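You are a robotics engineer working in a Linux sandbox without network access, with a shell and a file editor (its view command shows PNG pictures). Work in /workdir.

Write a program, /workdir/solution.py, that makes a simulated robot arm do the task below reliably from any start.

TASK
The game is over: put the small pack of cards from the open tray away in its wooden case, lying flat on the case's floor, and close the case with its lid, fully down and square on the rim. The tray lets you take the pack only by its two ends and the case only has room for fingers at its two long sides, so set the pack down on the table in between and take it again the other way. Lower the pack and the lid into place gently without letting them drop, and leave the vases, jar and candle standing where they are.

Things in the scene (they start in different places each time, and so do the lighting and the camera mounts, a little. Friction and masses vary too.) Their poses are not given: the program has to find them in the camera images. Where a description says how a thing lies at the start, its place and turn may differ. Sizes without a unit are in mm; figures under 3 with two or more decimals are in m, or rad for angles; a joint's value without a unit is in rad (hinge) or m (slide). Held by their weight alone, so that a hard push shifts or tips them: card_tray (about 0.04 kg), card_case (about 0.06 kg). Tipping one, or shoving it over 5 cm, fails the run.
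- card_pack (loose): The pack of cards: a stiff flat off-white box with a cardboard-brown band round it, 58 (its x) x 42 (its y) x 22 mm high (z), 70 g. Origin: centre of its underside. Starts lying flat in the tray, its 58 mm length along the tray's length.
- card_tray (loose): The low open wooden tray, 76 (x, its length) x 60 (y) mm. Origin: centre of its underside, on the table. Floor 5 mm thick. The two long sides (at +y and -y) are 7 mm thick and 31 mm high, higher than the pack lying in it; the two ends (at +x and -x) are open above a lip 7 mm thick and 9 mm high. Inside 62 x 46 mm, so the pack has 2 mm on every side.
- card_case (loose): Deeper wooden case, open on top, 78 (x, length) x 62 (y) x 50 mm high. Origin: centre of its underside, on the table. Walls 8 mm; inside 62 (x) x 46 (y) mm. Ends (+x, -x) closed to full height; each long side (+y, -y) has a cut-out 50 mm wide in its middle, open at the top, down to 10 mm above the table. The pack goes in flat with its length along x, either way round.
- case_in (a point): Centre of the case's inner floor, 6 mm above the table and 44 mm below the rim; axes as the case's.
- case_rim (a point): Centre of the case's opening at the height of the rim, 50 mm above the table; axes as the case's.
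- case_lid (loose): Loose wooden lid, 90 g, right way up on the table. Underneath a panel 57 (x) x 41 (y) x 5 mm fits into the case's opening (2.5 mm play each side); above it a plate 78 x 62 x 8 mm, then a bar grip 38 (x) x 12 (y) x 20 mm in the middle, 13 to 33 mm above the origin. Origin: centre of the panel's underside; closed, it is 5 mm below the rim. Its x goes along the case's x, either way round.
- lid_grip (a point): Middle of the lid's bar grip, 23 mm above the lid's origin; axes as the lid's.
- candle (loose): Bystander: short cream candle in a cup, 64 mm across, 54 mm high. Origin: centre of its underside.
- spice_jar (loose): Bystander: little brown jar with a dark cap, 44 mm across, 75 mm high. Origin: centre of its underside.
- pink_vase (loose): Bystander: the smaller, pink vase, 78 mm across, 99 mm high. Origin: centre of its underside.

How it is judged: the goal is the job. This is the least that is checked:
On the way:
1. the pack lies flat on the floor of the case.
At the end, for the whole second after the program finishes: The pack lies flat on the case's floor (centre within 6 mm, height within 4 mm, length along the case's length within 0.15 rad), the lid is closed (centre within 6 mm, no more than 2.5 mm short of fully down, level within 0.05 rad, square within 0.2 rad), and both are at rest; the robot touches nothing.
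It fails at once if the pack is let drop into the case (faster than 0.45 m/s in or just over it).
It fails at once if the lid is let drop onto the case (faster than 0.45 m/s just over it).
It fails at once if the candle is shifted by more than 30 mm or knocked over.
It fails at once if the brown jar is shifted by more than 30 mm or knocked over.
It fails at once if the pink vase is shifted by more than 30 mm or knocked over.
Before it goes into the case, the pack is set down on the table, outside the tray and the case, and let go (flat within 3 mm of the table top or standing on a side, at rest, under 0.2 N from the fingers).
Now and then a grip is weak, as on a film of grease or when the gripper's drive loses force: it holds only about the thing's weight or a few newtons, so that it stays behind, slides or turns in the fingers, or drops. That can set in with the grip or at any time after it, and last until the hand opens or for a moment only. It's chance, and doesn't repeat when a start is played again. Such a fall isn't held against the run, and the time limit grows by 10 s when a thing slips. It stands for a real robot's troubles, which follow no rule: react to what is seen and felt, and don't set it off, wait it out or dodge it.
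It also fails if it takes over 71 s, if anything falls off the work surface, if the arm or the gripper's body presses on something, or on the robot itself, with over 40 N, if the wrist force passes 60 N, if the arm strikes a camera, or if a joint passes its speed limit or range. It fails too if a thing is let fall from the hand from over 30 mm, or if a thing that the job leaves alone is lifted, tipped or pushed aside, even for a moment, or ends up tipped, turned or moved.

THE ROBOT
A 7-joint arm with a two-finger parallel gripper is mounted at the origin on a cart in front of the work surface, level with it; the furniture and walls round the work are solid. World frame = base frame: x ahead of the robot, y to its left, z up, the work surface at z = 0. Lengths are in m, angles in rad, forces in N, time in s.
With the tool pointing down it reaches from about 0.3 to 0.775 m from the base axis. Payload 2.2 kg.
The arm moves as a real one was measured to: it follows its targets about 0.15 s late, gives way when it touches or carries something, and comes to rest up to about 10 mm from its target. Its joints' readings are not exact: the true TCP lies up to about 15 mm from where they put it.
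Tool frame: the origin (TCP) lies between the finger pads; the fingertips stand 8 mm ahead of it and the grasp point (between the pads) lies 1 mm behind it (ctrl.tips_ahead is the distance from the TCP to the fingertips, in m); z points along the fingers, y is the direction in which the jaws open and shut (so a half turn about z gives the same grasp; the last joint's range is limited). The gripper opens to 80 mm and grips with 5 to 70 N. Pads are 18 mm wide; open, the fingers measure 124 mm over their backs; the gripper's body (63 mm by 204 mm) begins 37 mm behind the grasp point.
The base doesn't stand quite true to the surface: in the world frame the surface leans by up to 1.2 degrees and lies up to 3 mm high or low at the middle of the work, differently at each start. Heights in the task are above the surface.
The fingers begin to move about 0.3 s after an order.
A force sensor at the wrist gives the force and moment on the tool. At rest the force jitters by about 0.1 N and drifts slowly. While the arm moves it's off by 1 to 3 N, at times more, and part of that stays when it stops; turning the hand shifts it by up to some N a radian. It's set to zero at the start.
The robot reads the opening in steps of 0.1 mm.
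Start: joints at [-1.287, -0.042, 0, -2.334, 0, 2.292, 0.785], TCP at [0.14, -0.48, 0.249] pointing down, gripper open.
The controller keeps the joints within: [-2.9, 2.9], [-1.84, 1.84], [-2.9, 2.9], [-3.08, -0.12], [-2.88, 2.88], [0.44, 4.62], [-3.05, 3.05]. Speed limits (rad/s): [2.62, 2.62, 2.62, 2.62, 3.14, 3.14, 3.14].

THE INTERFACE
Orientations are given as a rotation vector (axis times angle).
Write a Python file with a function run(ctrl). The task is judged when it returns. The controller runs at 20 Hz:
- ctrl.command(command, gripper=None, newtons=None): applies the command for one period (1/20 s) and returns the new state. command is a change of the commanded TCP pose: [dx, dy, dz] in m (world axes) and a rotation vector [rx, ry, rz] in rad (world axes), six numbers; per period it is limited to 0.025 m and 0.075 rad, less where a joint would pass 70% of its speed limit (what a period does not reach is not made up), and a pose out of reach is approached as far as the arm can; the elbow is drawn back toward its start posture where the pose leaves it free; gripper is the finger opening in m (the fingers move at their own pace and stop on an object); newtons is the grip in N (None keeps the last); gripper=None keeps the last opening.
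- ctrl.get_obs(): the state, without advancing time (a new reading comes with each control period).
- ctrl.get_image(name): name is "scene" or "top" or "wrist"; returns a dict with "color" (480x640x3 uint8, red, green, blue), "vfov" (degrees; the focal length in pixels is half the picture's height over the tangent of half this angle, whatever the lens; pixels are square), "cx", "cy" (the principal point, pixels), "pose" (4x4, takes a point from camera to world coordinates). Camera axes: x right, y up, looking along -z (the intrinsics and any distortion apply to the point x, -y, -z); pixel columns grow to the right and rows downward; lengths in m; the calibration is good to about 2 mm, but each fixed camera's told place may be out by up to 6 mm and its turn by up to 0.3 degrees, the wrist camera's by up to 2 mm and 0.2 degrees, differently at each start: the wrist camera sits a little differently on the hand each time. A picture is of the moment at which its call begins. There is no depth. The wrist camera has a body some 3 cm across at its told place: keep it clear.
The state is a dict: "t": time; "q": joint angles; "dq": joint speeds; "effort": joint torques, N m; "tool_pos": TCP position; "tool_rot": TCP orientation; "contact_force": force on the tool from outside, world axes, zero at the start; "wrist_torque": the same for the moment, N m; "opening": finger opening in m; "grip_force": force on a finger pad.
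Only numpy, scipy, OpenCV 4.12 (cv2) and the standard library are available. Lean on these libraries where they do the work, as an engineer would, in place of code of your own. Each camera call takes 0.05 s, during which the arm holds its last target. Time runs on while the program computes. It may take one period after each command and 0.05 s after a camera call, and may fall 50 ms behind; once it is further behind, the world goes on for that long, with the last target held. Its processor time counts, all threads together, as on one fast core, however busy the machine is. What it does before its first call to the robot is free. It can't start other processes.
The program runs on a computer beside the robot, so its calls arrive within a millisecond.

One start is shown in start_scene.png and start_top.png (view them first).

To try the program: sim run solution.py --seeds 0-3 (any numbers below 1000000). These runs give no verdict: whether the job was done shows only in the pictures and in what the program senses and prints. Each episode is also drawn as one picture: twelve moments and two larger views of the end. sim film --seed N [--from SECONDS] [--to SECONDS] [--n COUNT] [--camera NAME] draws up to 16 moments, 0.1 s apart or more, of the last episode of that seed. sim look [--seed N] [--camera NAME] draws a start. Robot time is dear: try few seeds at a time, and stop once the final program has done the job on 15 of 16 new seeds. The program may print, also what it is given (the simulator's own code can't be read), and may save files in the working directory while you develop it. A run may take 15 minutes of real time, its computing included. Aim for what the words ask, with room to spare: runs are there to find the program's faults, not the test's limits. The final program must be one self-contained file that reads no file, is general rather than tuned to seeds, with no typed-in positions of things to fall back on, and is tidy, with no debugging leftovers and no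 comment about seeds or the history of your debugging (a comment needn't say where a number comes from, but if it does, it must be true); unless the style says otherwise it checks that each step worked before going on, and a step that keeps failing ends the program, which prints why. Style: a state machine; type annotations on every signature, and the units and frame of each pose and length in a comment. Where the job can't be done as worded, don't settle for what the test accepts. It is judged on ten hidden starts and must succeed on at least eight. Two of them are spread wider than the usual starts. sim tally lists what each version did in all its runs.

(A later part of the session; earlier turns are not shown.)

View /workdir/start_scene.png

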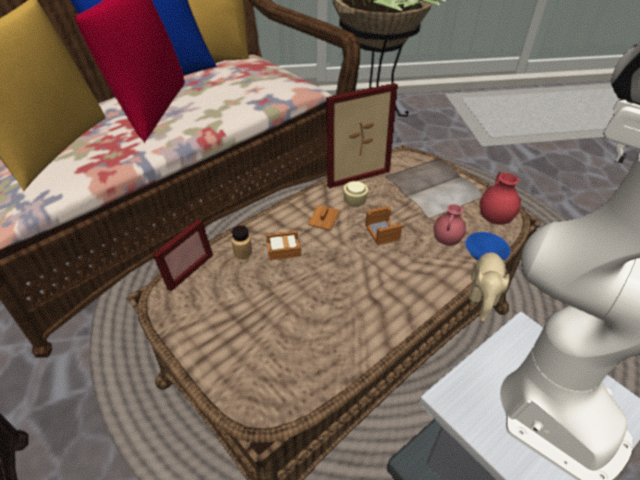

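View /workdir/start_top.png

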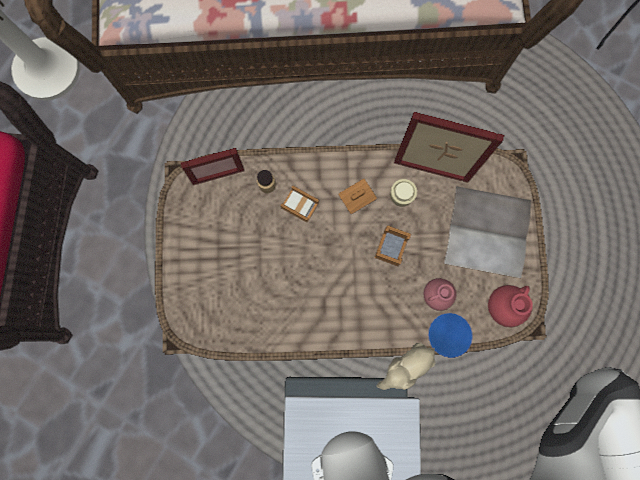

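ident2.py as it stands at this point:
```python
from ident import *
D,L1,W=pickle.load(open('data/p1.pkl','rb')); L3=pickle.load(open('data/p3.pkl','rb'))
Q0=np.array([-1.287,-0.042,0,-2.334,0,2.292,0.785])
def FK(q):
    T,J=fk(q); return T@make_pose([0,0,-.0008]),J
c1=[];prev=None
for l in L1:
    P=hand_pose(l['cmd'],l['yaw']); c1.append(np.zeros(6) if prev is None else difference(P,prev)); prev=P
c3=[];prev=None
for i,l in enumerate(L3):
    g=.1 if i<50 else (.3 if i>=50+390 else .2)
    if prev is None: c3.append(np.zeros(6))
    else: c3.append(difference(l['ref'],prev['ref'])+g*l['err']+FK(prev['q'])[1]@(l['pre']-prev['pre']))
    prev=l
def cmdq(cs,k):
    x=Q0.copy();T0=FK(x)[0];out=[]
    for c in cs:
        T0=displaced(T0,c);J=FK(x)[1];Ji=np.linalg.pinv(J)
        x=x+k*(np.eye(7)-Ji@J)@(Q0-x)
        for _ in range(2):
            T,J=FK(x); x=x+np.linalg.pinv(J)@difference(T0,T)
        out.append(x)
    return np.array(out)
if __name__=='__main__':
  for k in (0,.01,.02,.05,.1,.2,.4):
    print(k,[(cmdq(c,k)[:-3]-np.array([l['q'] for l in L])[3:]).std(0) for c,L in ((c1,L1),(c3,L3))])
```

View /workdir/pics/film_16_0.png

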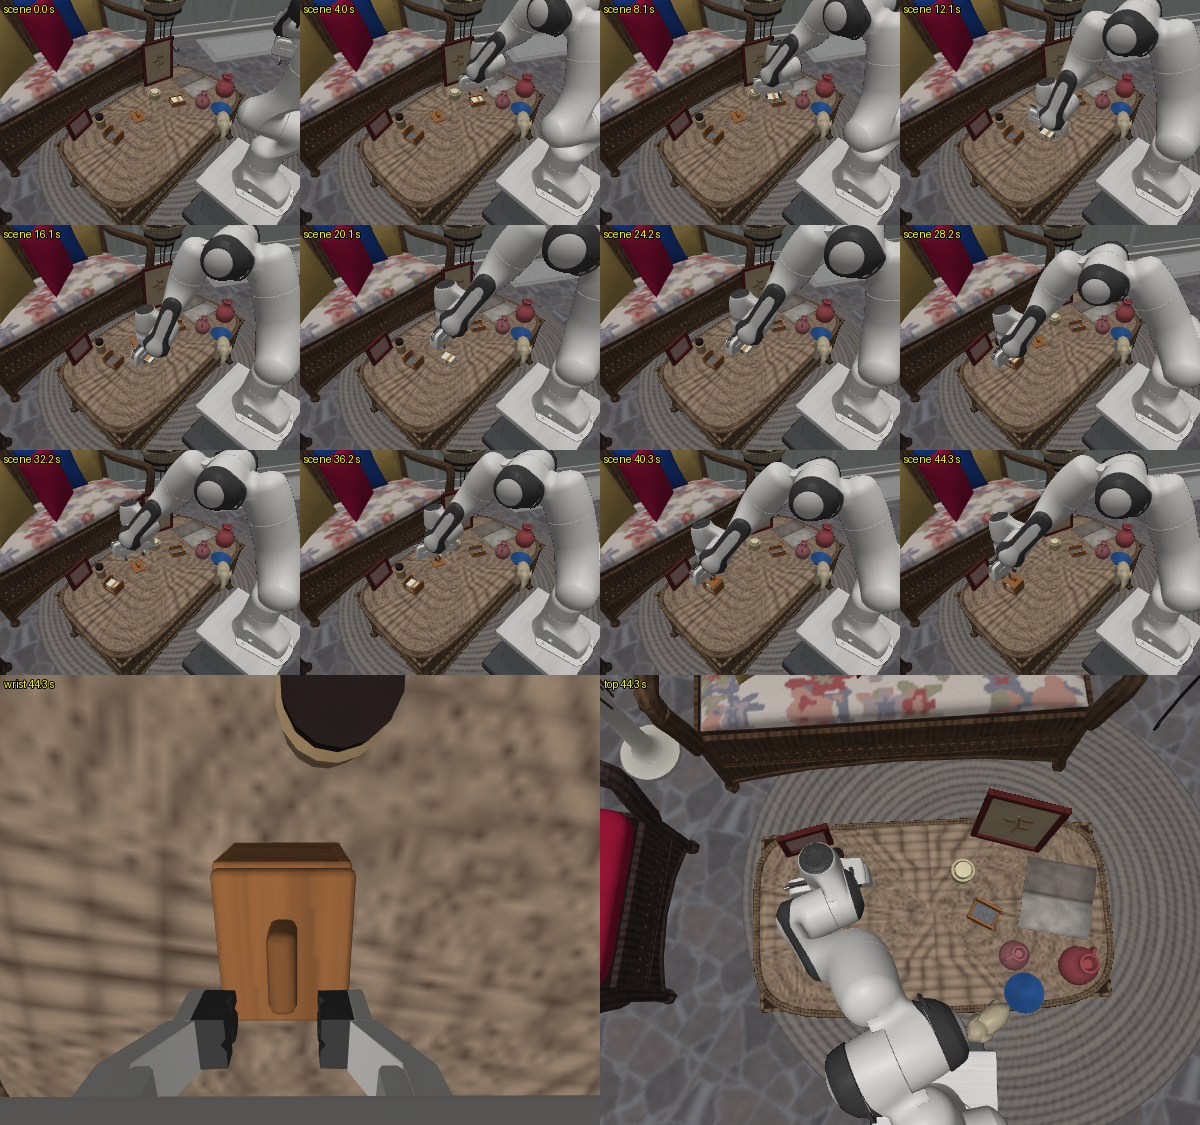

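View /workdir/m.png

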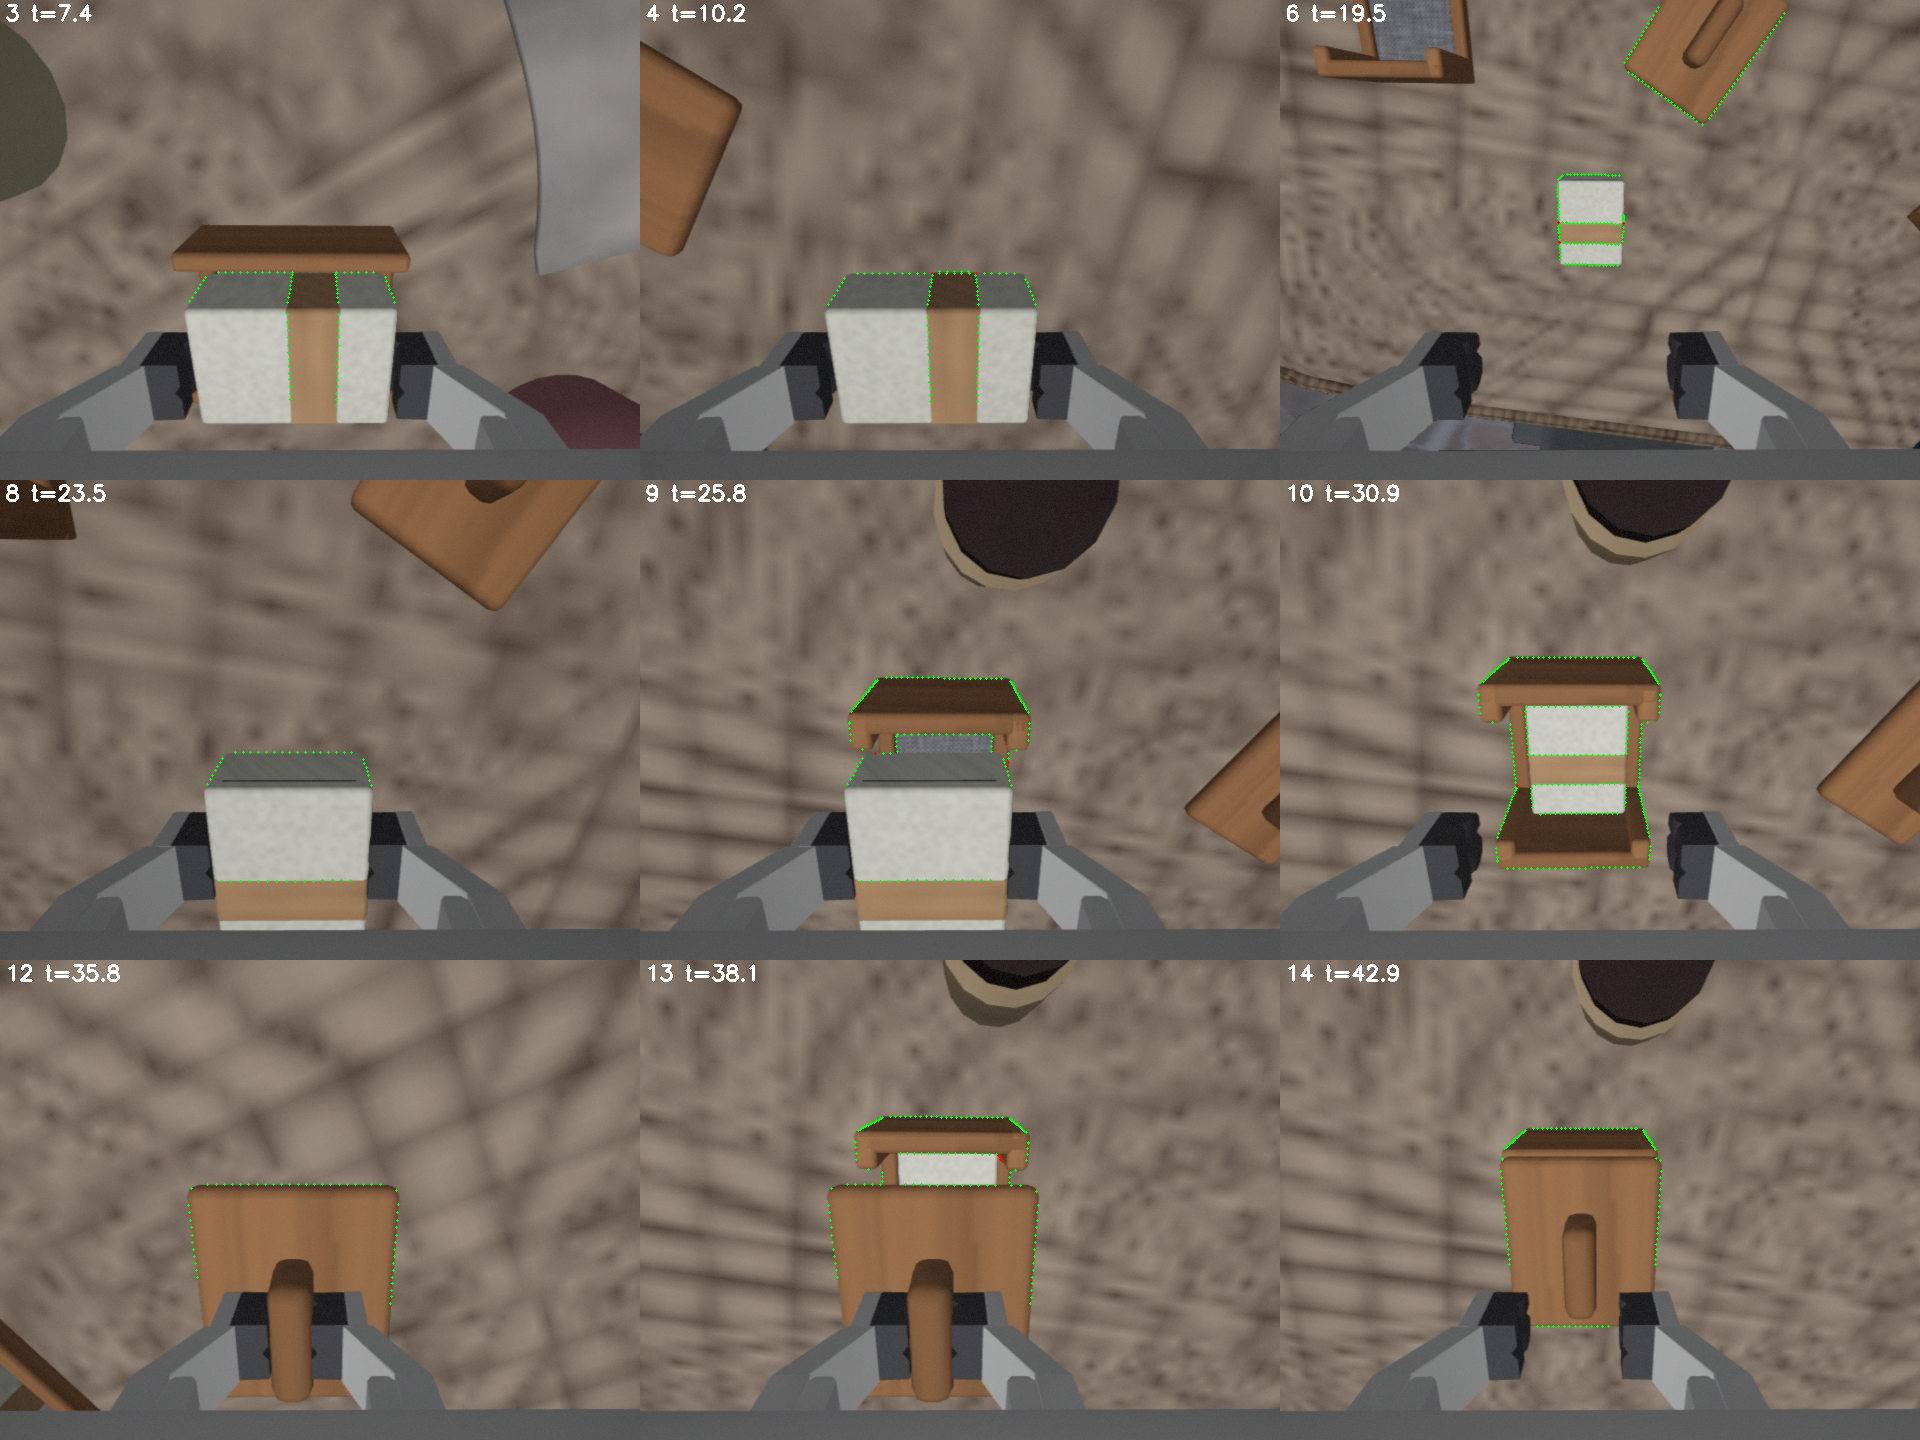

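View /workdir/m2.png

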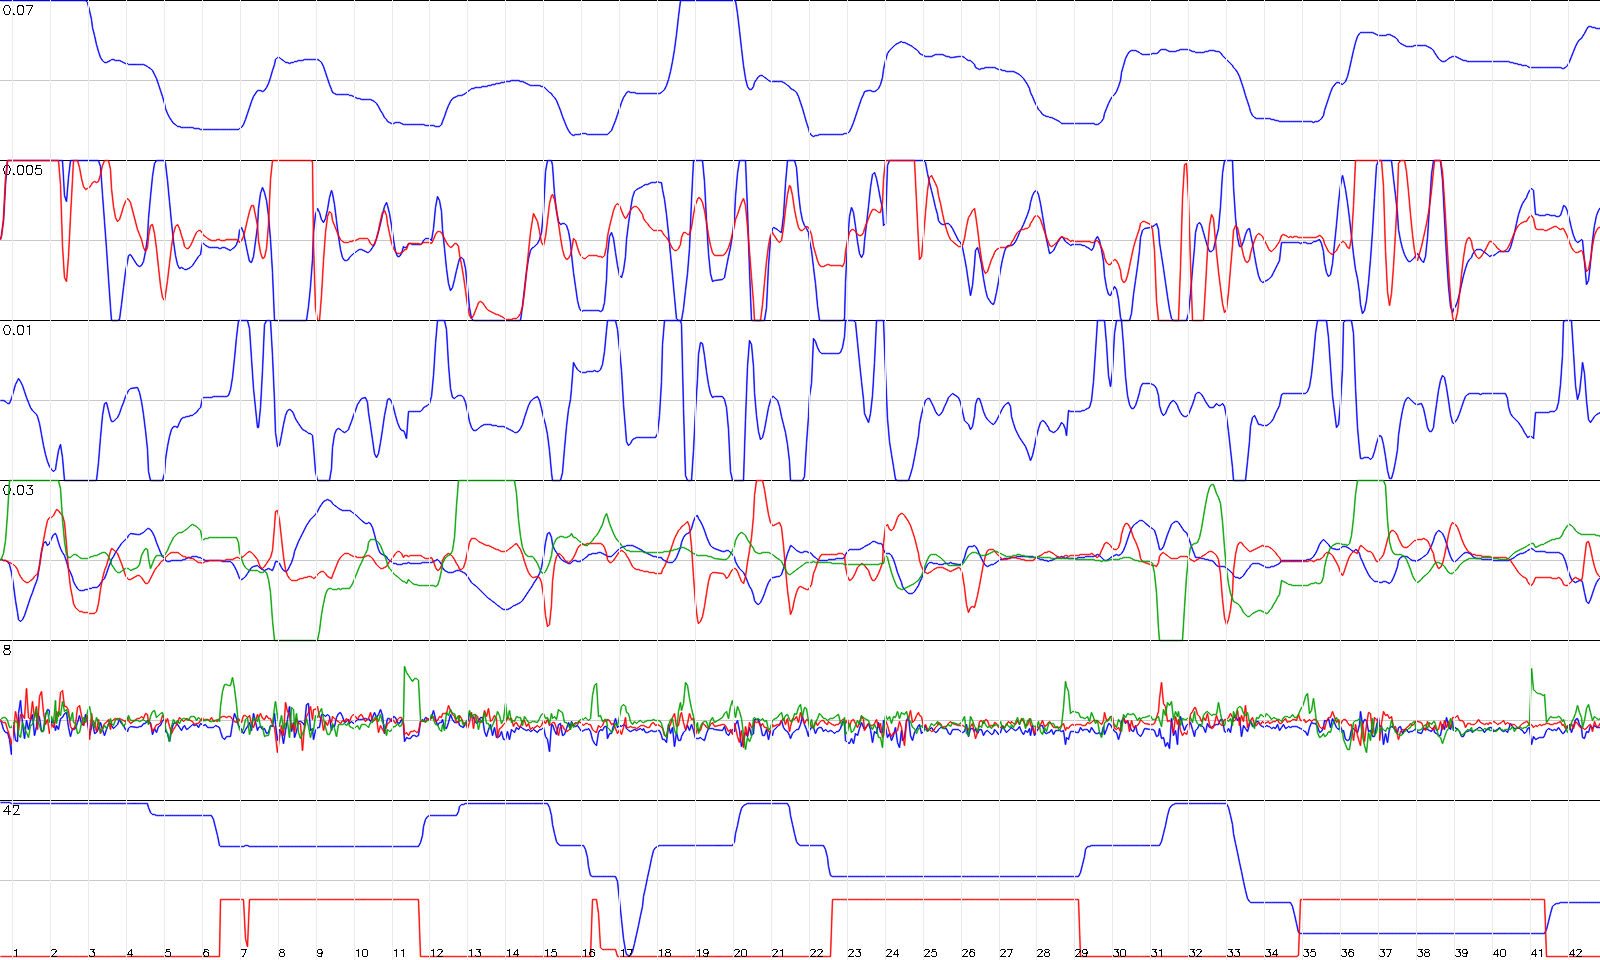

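```bash
cd /workdir; cat > ident5.py <<'E'
from ident2 import *
def prep(fn):
    R=pickle.load(open(fn,'rb'));L=R['L'];o0=R['I'][0][2]
    t=np.array([l['t'] for l in L]);q=np.array([l['q'] for l in L]);dq=np.array([l['dq'] for l in L])
    q3=np.interp(t+.14,t,q[:,2]);x=Q0.copy();T0=FK(x)[0];out=[]
    for l,t3 in zip(L,q3):
        T0=displaced(T0,l['cmd'])
        for _ in range(3):
            T,J=FK(x); x=x+np.linalg.pinv(J)@difference(T0,T); n=np.linalg.svd(J)[2][-1]; x=x+n*(t3-x[2])/n[2]
        out.append(x)
    return np.array(out),q,t,dq,np.array([l['effort'] for l in L]),L
if __name__=='__main__':
    qc,q,t,dq,eff,L=prep('data/r_4761914221.pkl')
    print(np.abs([l['cmd'] for l in L]).max(0))
    ims=[]
    for j in (0,1,3,4,5,6):
        im=np.full((500,600,3),255,np.uint8);cv2.line(im,(300,0),(300,500),(200,200,200));cv2.line(im,(0,250),(600,250),(200,200,200))
        u=np.interp(t-.05,t,qc[:,j])-q[:,j]
        for a,b,c in zip(dq[:,j],u,t): cv2.circle(im,(int(300+a*1000),int(250-b*4000)),2,(int(c*5),0,255-int(c*5)),-1)
        cv2.putText(im,'J%d  x +-0.3 rad/s y +-0.0625'%(j+1),(5,20),0,.6,(0,0,0));ims.append(im)
    cv2.imwrite('m.png',np.vstack([np.hstack(ims[:3]),np.hstack(ims[3:])]))
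    m=(t>24)&(t<42); plot([([(np.interp(t-.05,t,qc[:,j])-q[:,j])[m],dq[m,j]*.15],.04) for j in (0,1,3,4,5,6)],'m2.png',t[m])
E
python3 ident5.py
```

View /workdir/m.png

View /workdir/m2.png

```text
[0.0184 0.0167 0.0162 0.0136 0.0333 0.0607]
```

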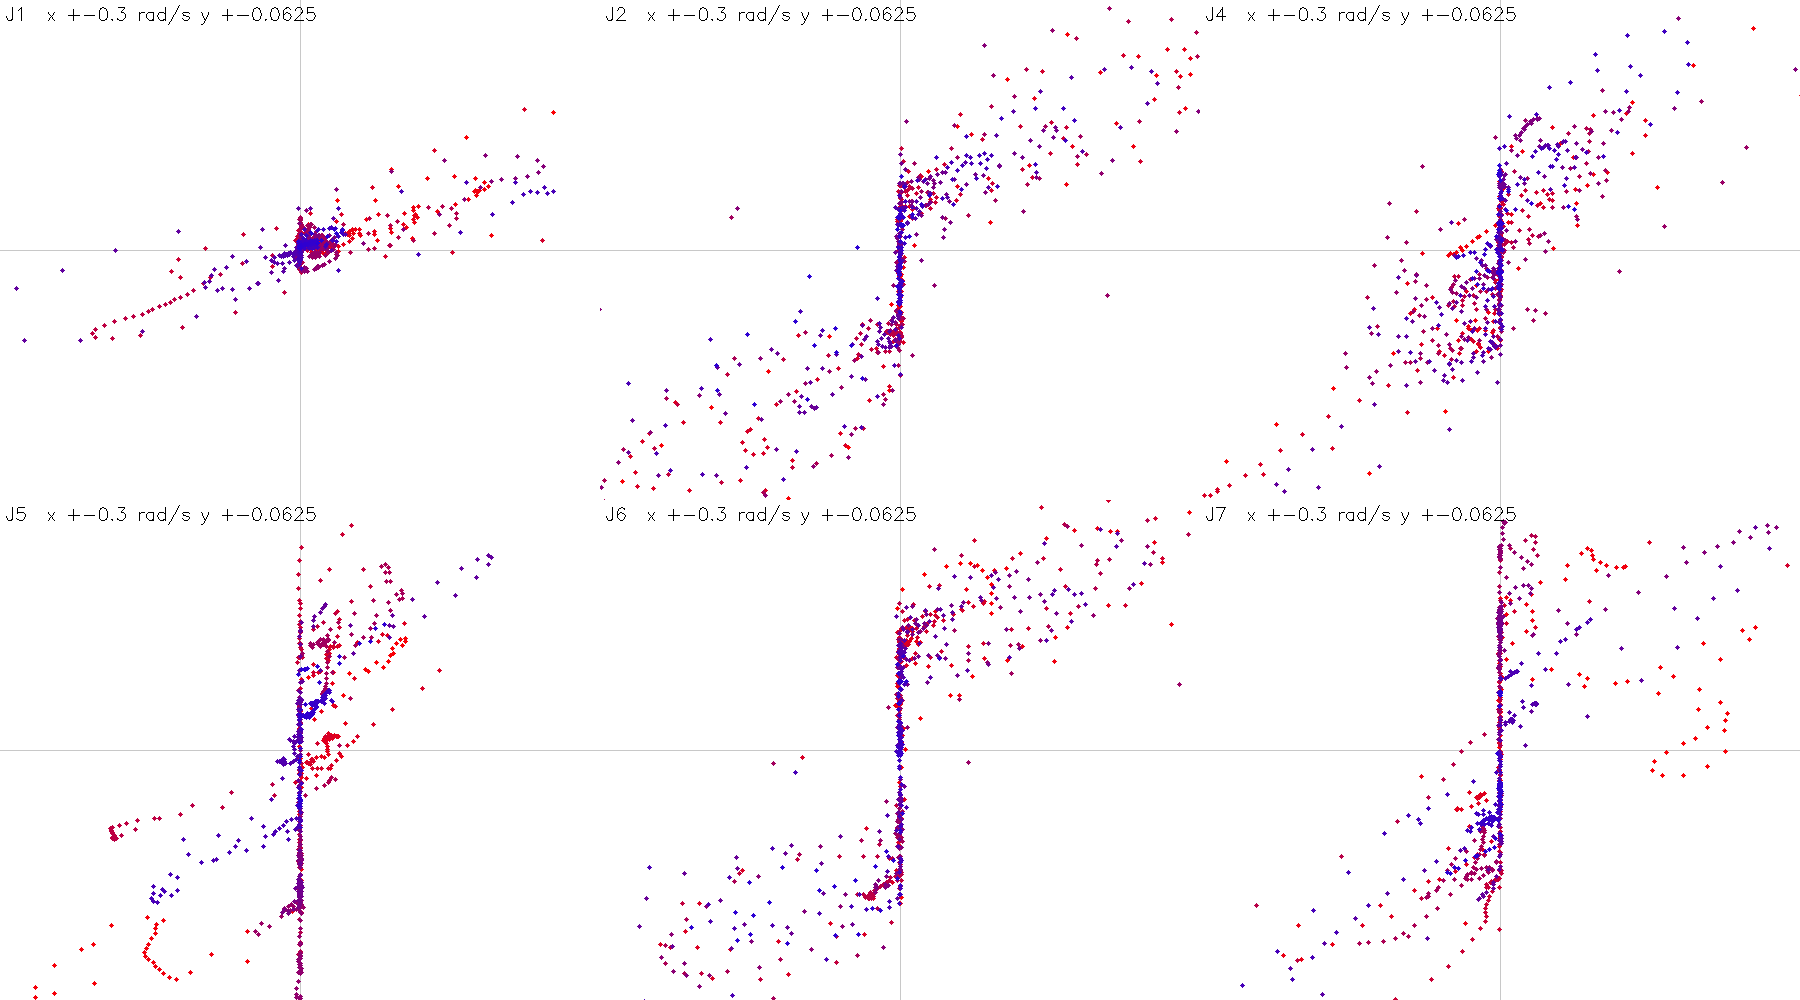

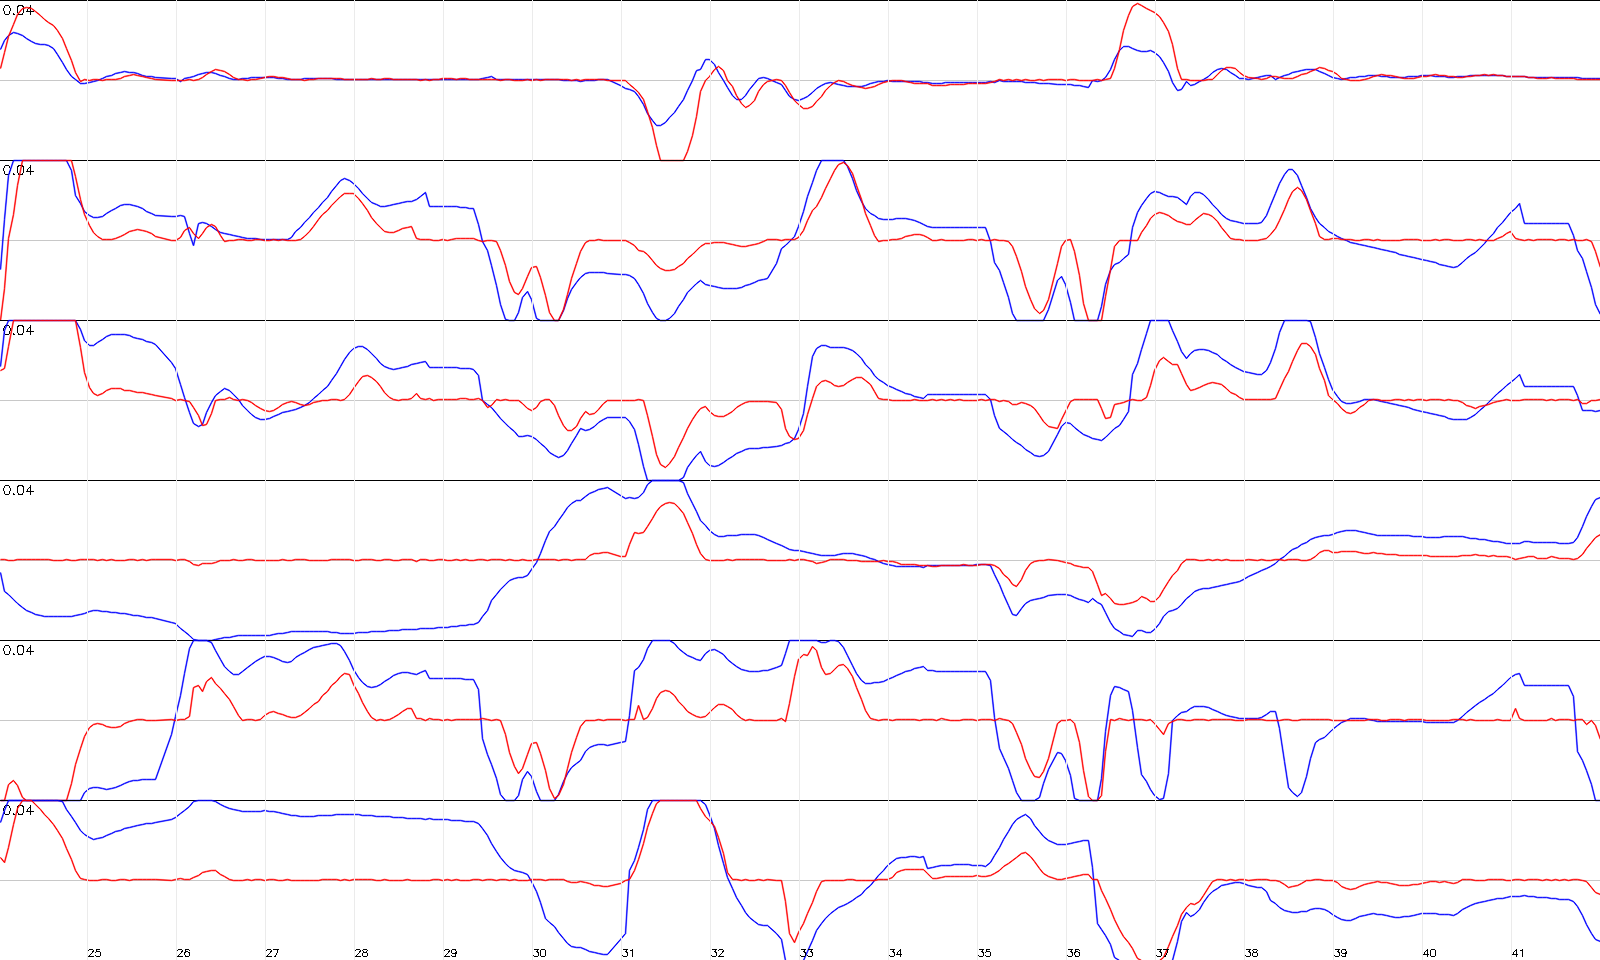

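```bash
cd /workdir; cat > ident6.py <<'E'
from ident5 import *
qc,q,t,dq,eff,L=prep('data/r_4761914221.pkl')
Js=np.array([FK(x)[1] for x in q]);ddq=np.gradient(dq,t,axis=0)
free=np.linalg.norm([l['contact_force'] for l in L],axis=1)<2.5
for dl in (0,.025,.05,.075):
  u=np.array([np.interp(t-dl,t,qc[:,j]) for j in range(7)]).T-q
  Jt,Jr=Js[:,:3],Js[:,3:]
  f=lambda J,x:np.einsum('nij,nik,nk->nj',J,J,x)
  print('delay',dl)
  for j in (0,1,3,4,5,6):
    m=(np.abs(dq[:,j])>.012)&free
    A=np.c_[u[:,j],f(Jt,u)[:,j],f(Jr,u)[:,j],-dq[:,j],-f(Jt,dq)[:,j],-f(Jr,dq)[:,j],-ddq[:,j],np.ones(len(t))][m]
    y=np.sign(dq[m,j]);c=np.linalg.lstsq(A,y,rcond=None)[0];print(j+1,c.round(1),(A@c-y).std().round(2))
u=np.array([np.interp(t-.03,t,qc[:,j]) for j in range(7)]).T-q
tau=np.array([40,30,50,25,35,25,10])*u+750*f(Jt,u)+15*f(Jr,u)-np.array([4,6,5,5,3,2,1])*dq-37*f(Jt,dq)-2*f(Jr,dq)
ims=[]
for j in (0,1,3,4,5,6):
    im=np.full((500,600,3),255,np.uint8);cv2.line(im,(300,0),(300,500),(200,200,200));cv2.line(im,(0,250),(600,250),(200,200,200))
    for a,b,c in zip(dq[:,j],tau[:,j],t): cv2.circle(im,(int(300+a*1000),int(250-b*(50 if j<4 else 125))),2,(int(c*5),0,255-int(c*5)),-1)
    cv2.putText(im,'J%d y +-%d'%(j+1,5 if j<4 else 2),(5,20),0,.6,(0,0,0));ims.append(im)
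cv2.imwrite('m.png',np.vstack([np.hstack(ims[:3]),np.hstack(ims[3:])]))
E
python3 ident6.py
```

View /workdir/m.png

```text
delay 0
1 [ 12.1 -42.6   4.3  -3.5   2.5   0.7  -0.    0.3] 0.68
2 [ 42.6 -18.7  -2.5   6.7  -9.5  -1.2   0.8   0.2] 0.28
4 [ 33.7 169.1   1.2   6.7   8.9  -4.3   0.9  -0.4] 0.52
5 [  18.3 -109.9   -1.1   -1.9  -27.5   -0.7    0.1    0.3] 0.48
6 [ 24.4 178.1  11.3   3.1  10.8   2.    0.3  -0.1] 0.16
7 [24.7  0.  20.9  3.9 -0.   4.7  0.5 -0. ] 0.43
delay 0.025
1 [ 13.2 -33.9   6.3  -3.8   4.3   1.    0.    0.3] 0.68
2 [47.   0.  -1.3  7.1 -8.5 -0.7  0.8  0.3] 0.24
4 [ 38.5 223.5   1.8   7.8   6.6  -2.3   0.9  -0.4] 0.46
5 [  18.7 -112.3   -2.9   -2.2  -27.4   -1.1   -0.     0.3] 0.49
6 [ 24.7 196.   12.5   2.9   9.3   2.1   0.3  -0.1] 0.11
7 [22.9 -0.  35.2  3.6  0.   6.2  0.4  0. ] 0.36
delay 0.05
1 [12.4  8.3  9.4 -4.4  8.4  1.3  0.1  0.3] 0.68
2 [49.8 33.4 -1.2  7.  -6.2  0.1  0.7  0.3] 0.21
4 [ 41.  255.5   1.8   7.9   2.6  -0.4   0.7  -0.4] 0.41
5 [ 19.  -44.9  -6.1  -2.5 -22.4  -1.5  -0.1   0.3] 0.49
6 [ 24.8 203.3  13.1   2.5   6.5   2.1   0.2  -0.1] 0.1
7 [20.9  0.  47.1  3.3 -0.   6.8  0.2  0.1] 0.28
delay 0.075
1 [ 9.9 83.  13.6 -5.2 12.6  1.5  0.2  0.3] 0.68
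2 [50.1 90.1 -1.7  6.2 -3.   0.8  0.7  0.4] 0.2
4 [ 39.5 306.6  -0.1   7.1  -0.6   1.    0.4  -0.5] 0.38
5 [ 19.7  89.7  -9.5  -2.7 -17.   -1.9  -0.1   0.3] 0.49
6 [ 20.8 212.6  19.8   1.7   1.1   2.3   0.1  -0.1] 0.07
7 [20.6  0.  50.   2.9  0.   5.9  0.1  0.1] 0.25
```

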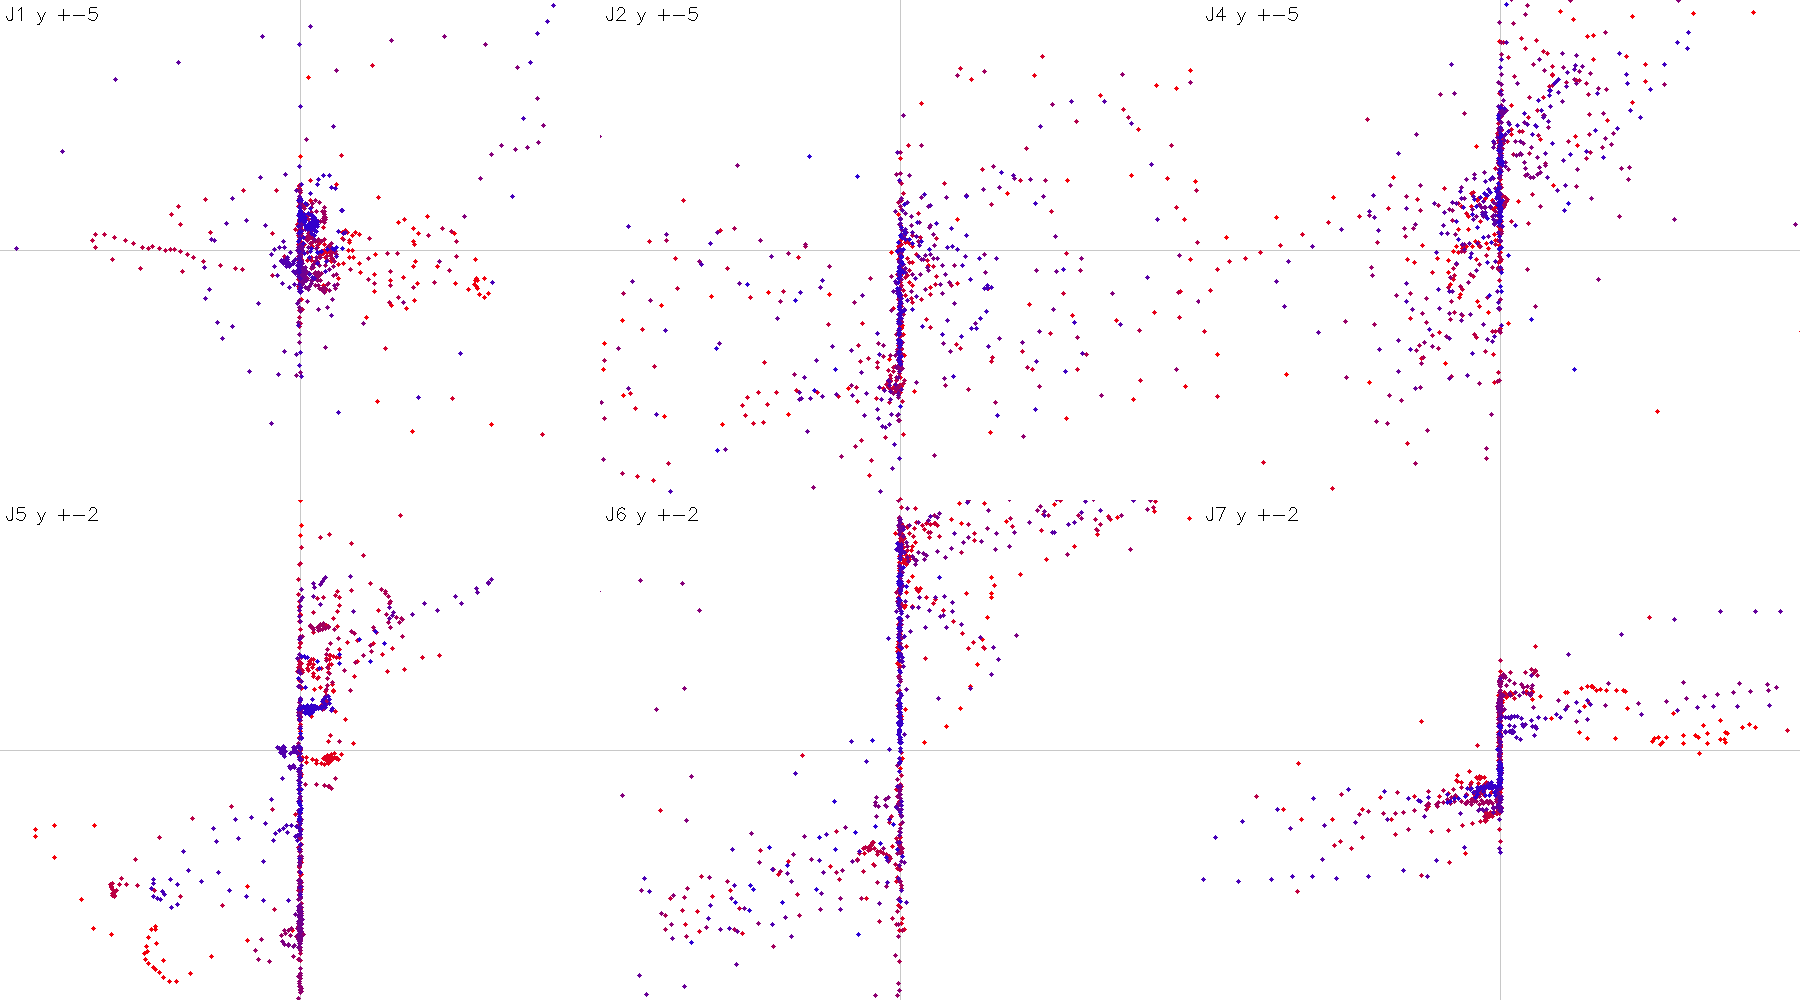

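```bash
cd /workdir; cat > model.py <<'E'
from ident5 import *
MS=[4.97,.647,3.229,3.588,1.226,1.667,.736,.9]
COM=np.array([[.004,.002,-.048],[-.003,-.029,.003],[.028,.039,-.067],[-.053,.104,.027],[-.012,.041,-.038],[.06,-.014,-.01],[.011,-.004,.062],[0,0,.15]]);IN=[.01,.02,.03,.025,.025,.004,.008,.002]
def dyn(q):
    T=np.eye(4);F=[]
    for (a,d,al),t in zip(DH,q):
        T=T@make_pose([a,0,0],[al*np.pi/2,0,0])@make_pose([0,0,d],[0,0,t]);F.append(T)
    Z=np.array([f[:3,2] for f in F]);O=np.array([f[:3,3] for f in F]);M=np.zeros((7,7))
    for k in range(8):
        n=min(k,6)+1;c=transform(F[n-1],COM[k]);Jv=np.zeros((7,3));Jv[:n]=np.cross(Z[:n],c-O[:n]);Jw=Z*(np.arange(7)<n)[:,None]
        M+=MS[k]*Jv@Jv.T+IN[k]*Jw@Jw.T
    p=transform(F[6],np.array([0,0,.107]))
    return M,np.cross(Z,p-O),np.cross(Z,Z[6]),Z
names='Kq Kx Kr Dq Dx Dr fr bias off delay arm'.split()
P0=np.r_[[40,30,50,25,35,25,10],400,15,[4,6,5,5,3,2,1],37,2,[.5,1,.5,1,.7,.9,.3],np.zeros(7),.0,.05,.1]
SC=np.r_[P0[:25]*.5,np.full(7,.2),.1,.03,.05]
def mats(P,d):
    M,Jv,Jz,Z=d;Jt=Jv+P[:,32,None,None]*Jz;A=Jt@Jt.transpose(0,2,1);B=Z@Z.T;I=np.eye(7)
    return M+P[:,34,None,None]*I,P[:,:7,None]*I+P[:,7,None,None]*A+P[:,8,None,None]*B,P[:,9:16,None]*I+P[:,16,None,None]*A+P[:,17,None,None]*B
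def sub(P,M,K,D,u,q,v,dt):
    H=M/dt+D+K*dt;b=(M@v[...,None])[...,0]/dt+(K@(u-q)[...,None])[...,0]+P[:,25:32];v=v.copy()
    for it in range(4):
        for j in range(7):
            r=b[:,j]-(H[:,j]*v).sum(1)+H[:,j,j]*v[:,j];v[:,j]=np.sign(r)*np.maximum(np.abs(r)-P[:,18+j],0)/H[:,j,j]
    return q+v*dt,v
def simulate(P,data):
    qc,q,t,dq,ds,free=data;dt=.0125
    tk=np.c_[t-.05+1e-6,t].ravel();qk=np.stack([np.r_[qc[:1],qc[:-1]],qc],1).reshape(-1,7)
    x=np.tile(q[0],(len(P),1));v=0*x;out=[x]
    for i in range(1,len(t)):
        M,K,D=mats(P,ds[i]);n=round((t[i]-t[i-1])/dt)
        for k in range(n):
            tt=t[i-1]+(k+1)*dt-P[:,33];u=np.array([np.interp(tt,tk,qk[:,j]) for j in range(7)]).T
            x,v=sub(P,M,K,D,u,x,v,dt)
        if not free[i]: x=np.tile(q[i],(len(P),1));v=np.tile(dq[i],(len(P),1))
        out.append(x)
    return np.array(out).transpose(1,0,2)
if __name__=='__main__':
    qc,q,t,dq,eff,L=prep('data/r_4761914221.pkl');free=np.array([abs(l['contact_force'][2])<2.2 for l in L])
    data=(qc,q,t,dq,[dyn(x) for x in q],free);W=np.array([.3,1,.1,1,.3,1,.3])*1e3
    def res(X):
        e=((simulate(P0+X*SC,data)-q)*W).reshape(len(X),-1);return np.c_[np.arcsinh(e),X*6]
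    def jac(x):
        r=res(np.vstack([x,x+np.eye(35)*.02]));return ((r[1:]-r[0])/.02).T
    r=least_squares(lambda x:res(x[None])[0],np.zeros(35),jac,max_nfev=25);P=P0+r.x*SC
    np.set_printoptions(precision=3);print(P[:9],P[9:18],P[18:25],P[25:32],P[32:],sep='\n');np.save('P.npy',P)
    print(np.abs(simulate(P0[None],data)[0]-q).mean(0)*1e3,np.abs(simulate(P[None],data)[0]-q).mean(0)*1e3)
E
time OMP_NUM_THREADS=1 python3 model.py
```

```text
[ 48.548  31.704  70.482  23.541  25.693  31.062   8.589 649.152  15.561]
[ 2.94   6.104  3.385  5.5    3.371  2.515  1.453 19.249  1.919]
[0.143 1.613 0.002 0.652 0.815 1.038 0.382]
[ 0.027  0.78   0.019 -0.416  0.276 -0.068 -0.009]
[0.017 0.073 0.09 ]
[ 7.715  5.454  6.342  5.32  12.689  2.479 12.088] [1.449 1.365 1.775 1.025 8.394 0.726 6.368]

real	0m48.800s
user	0m48.521s
sys	0m0.118s
```

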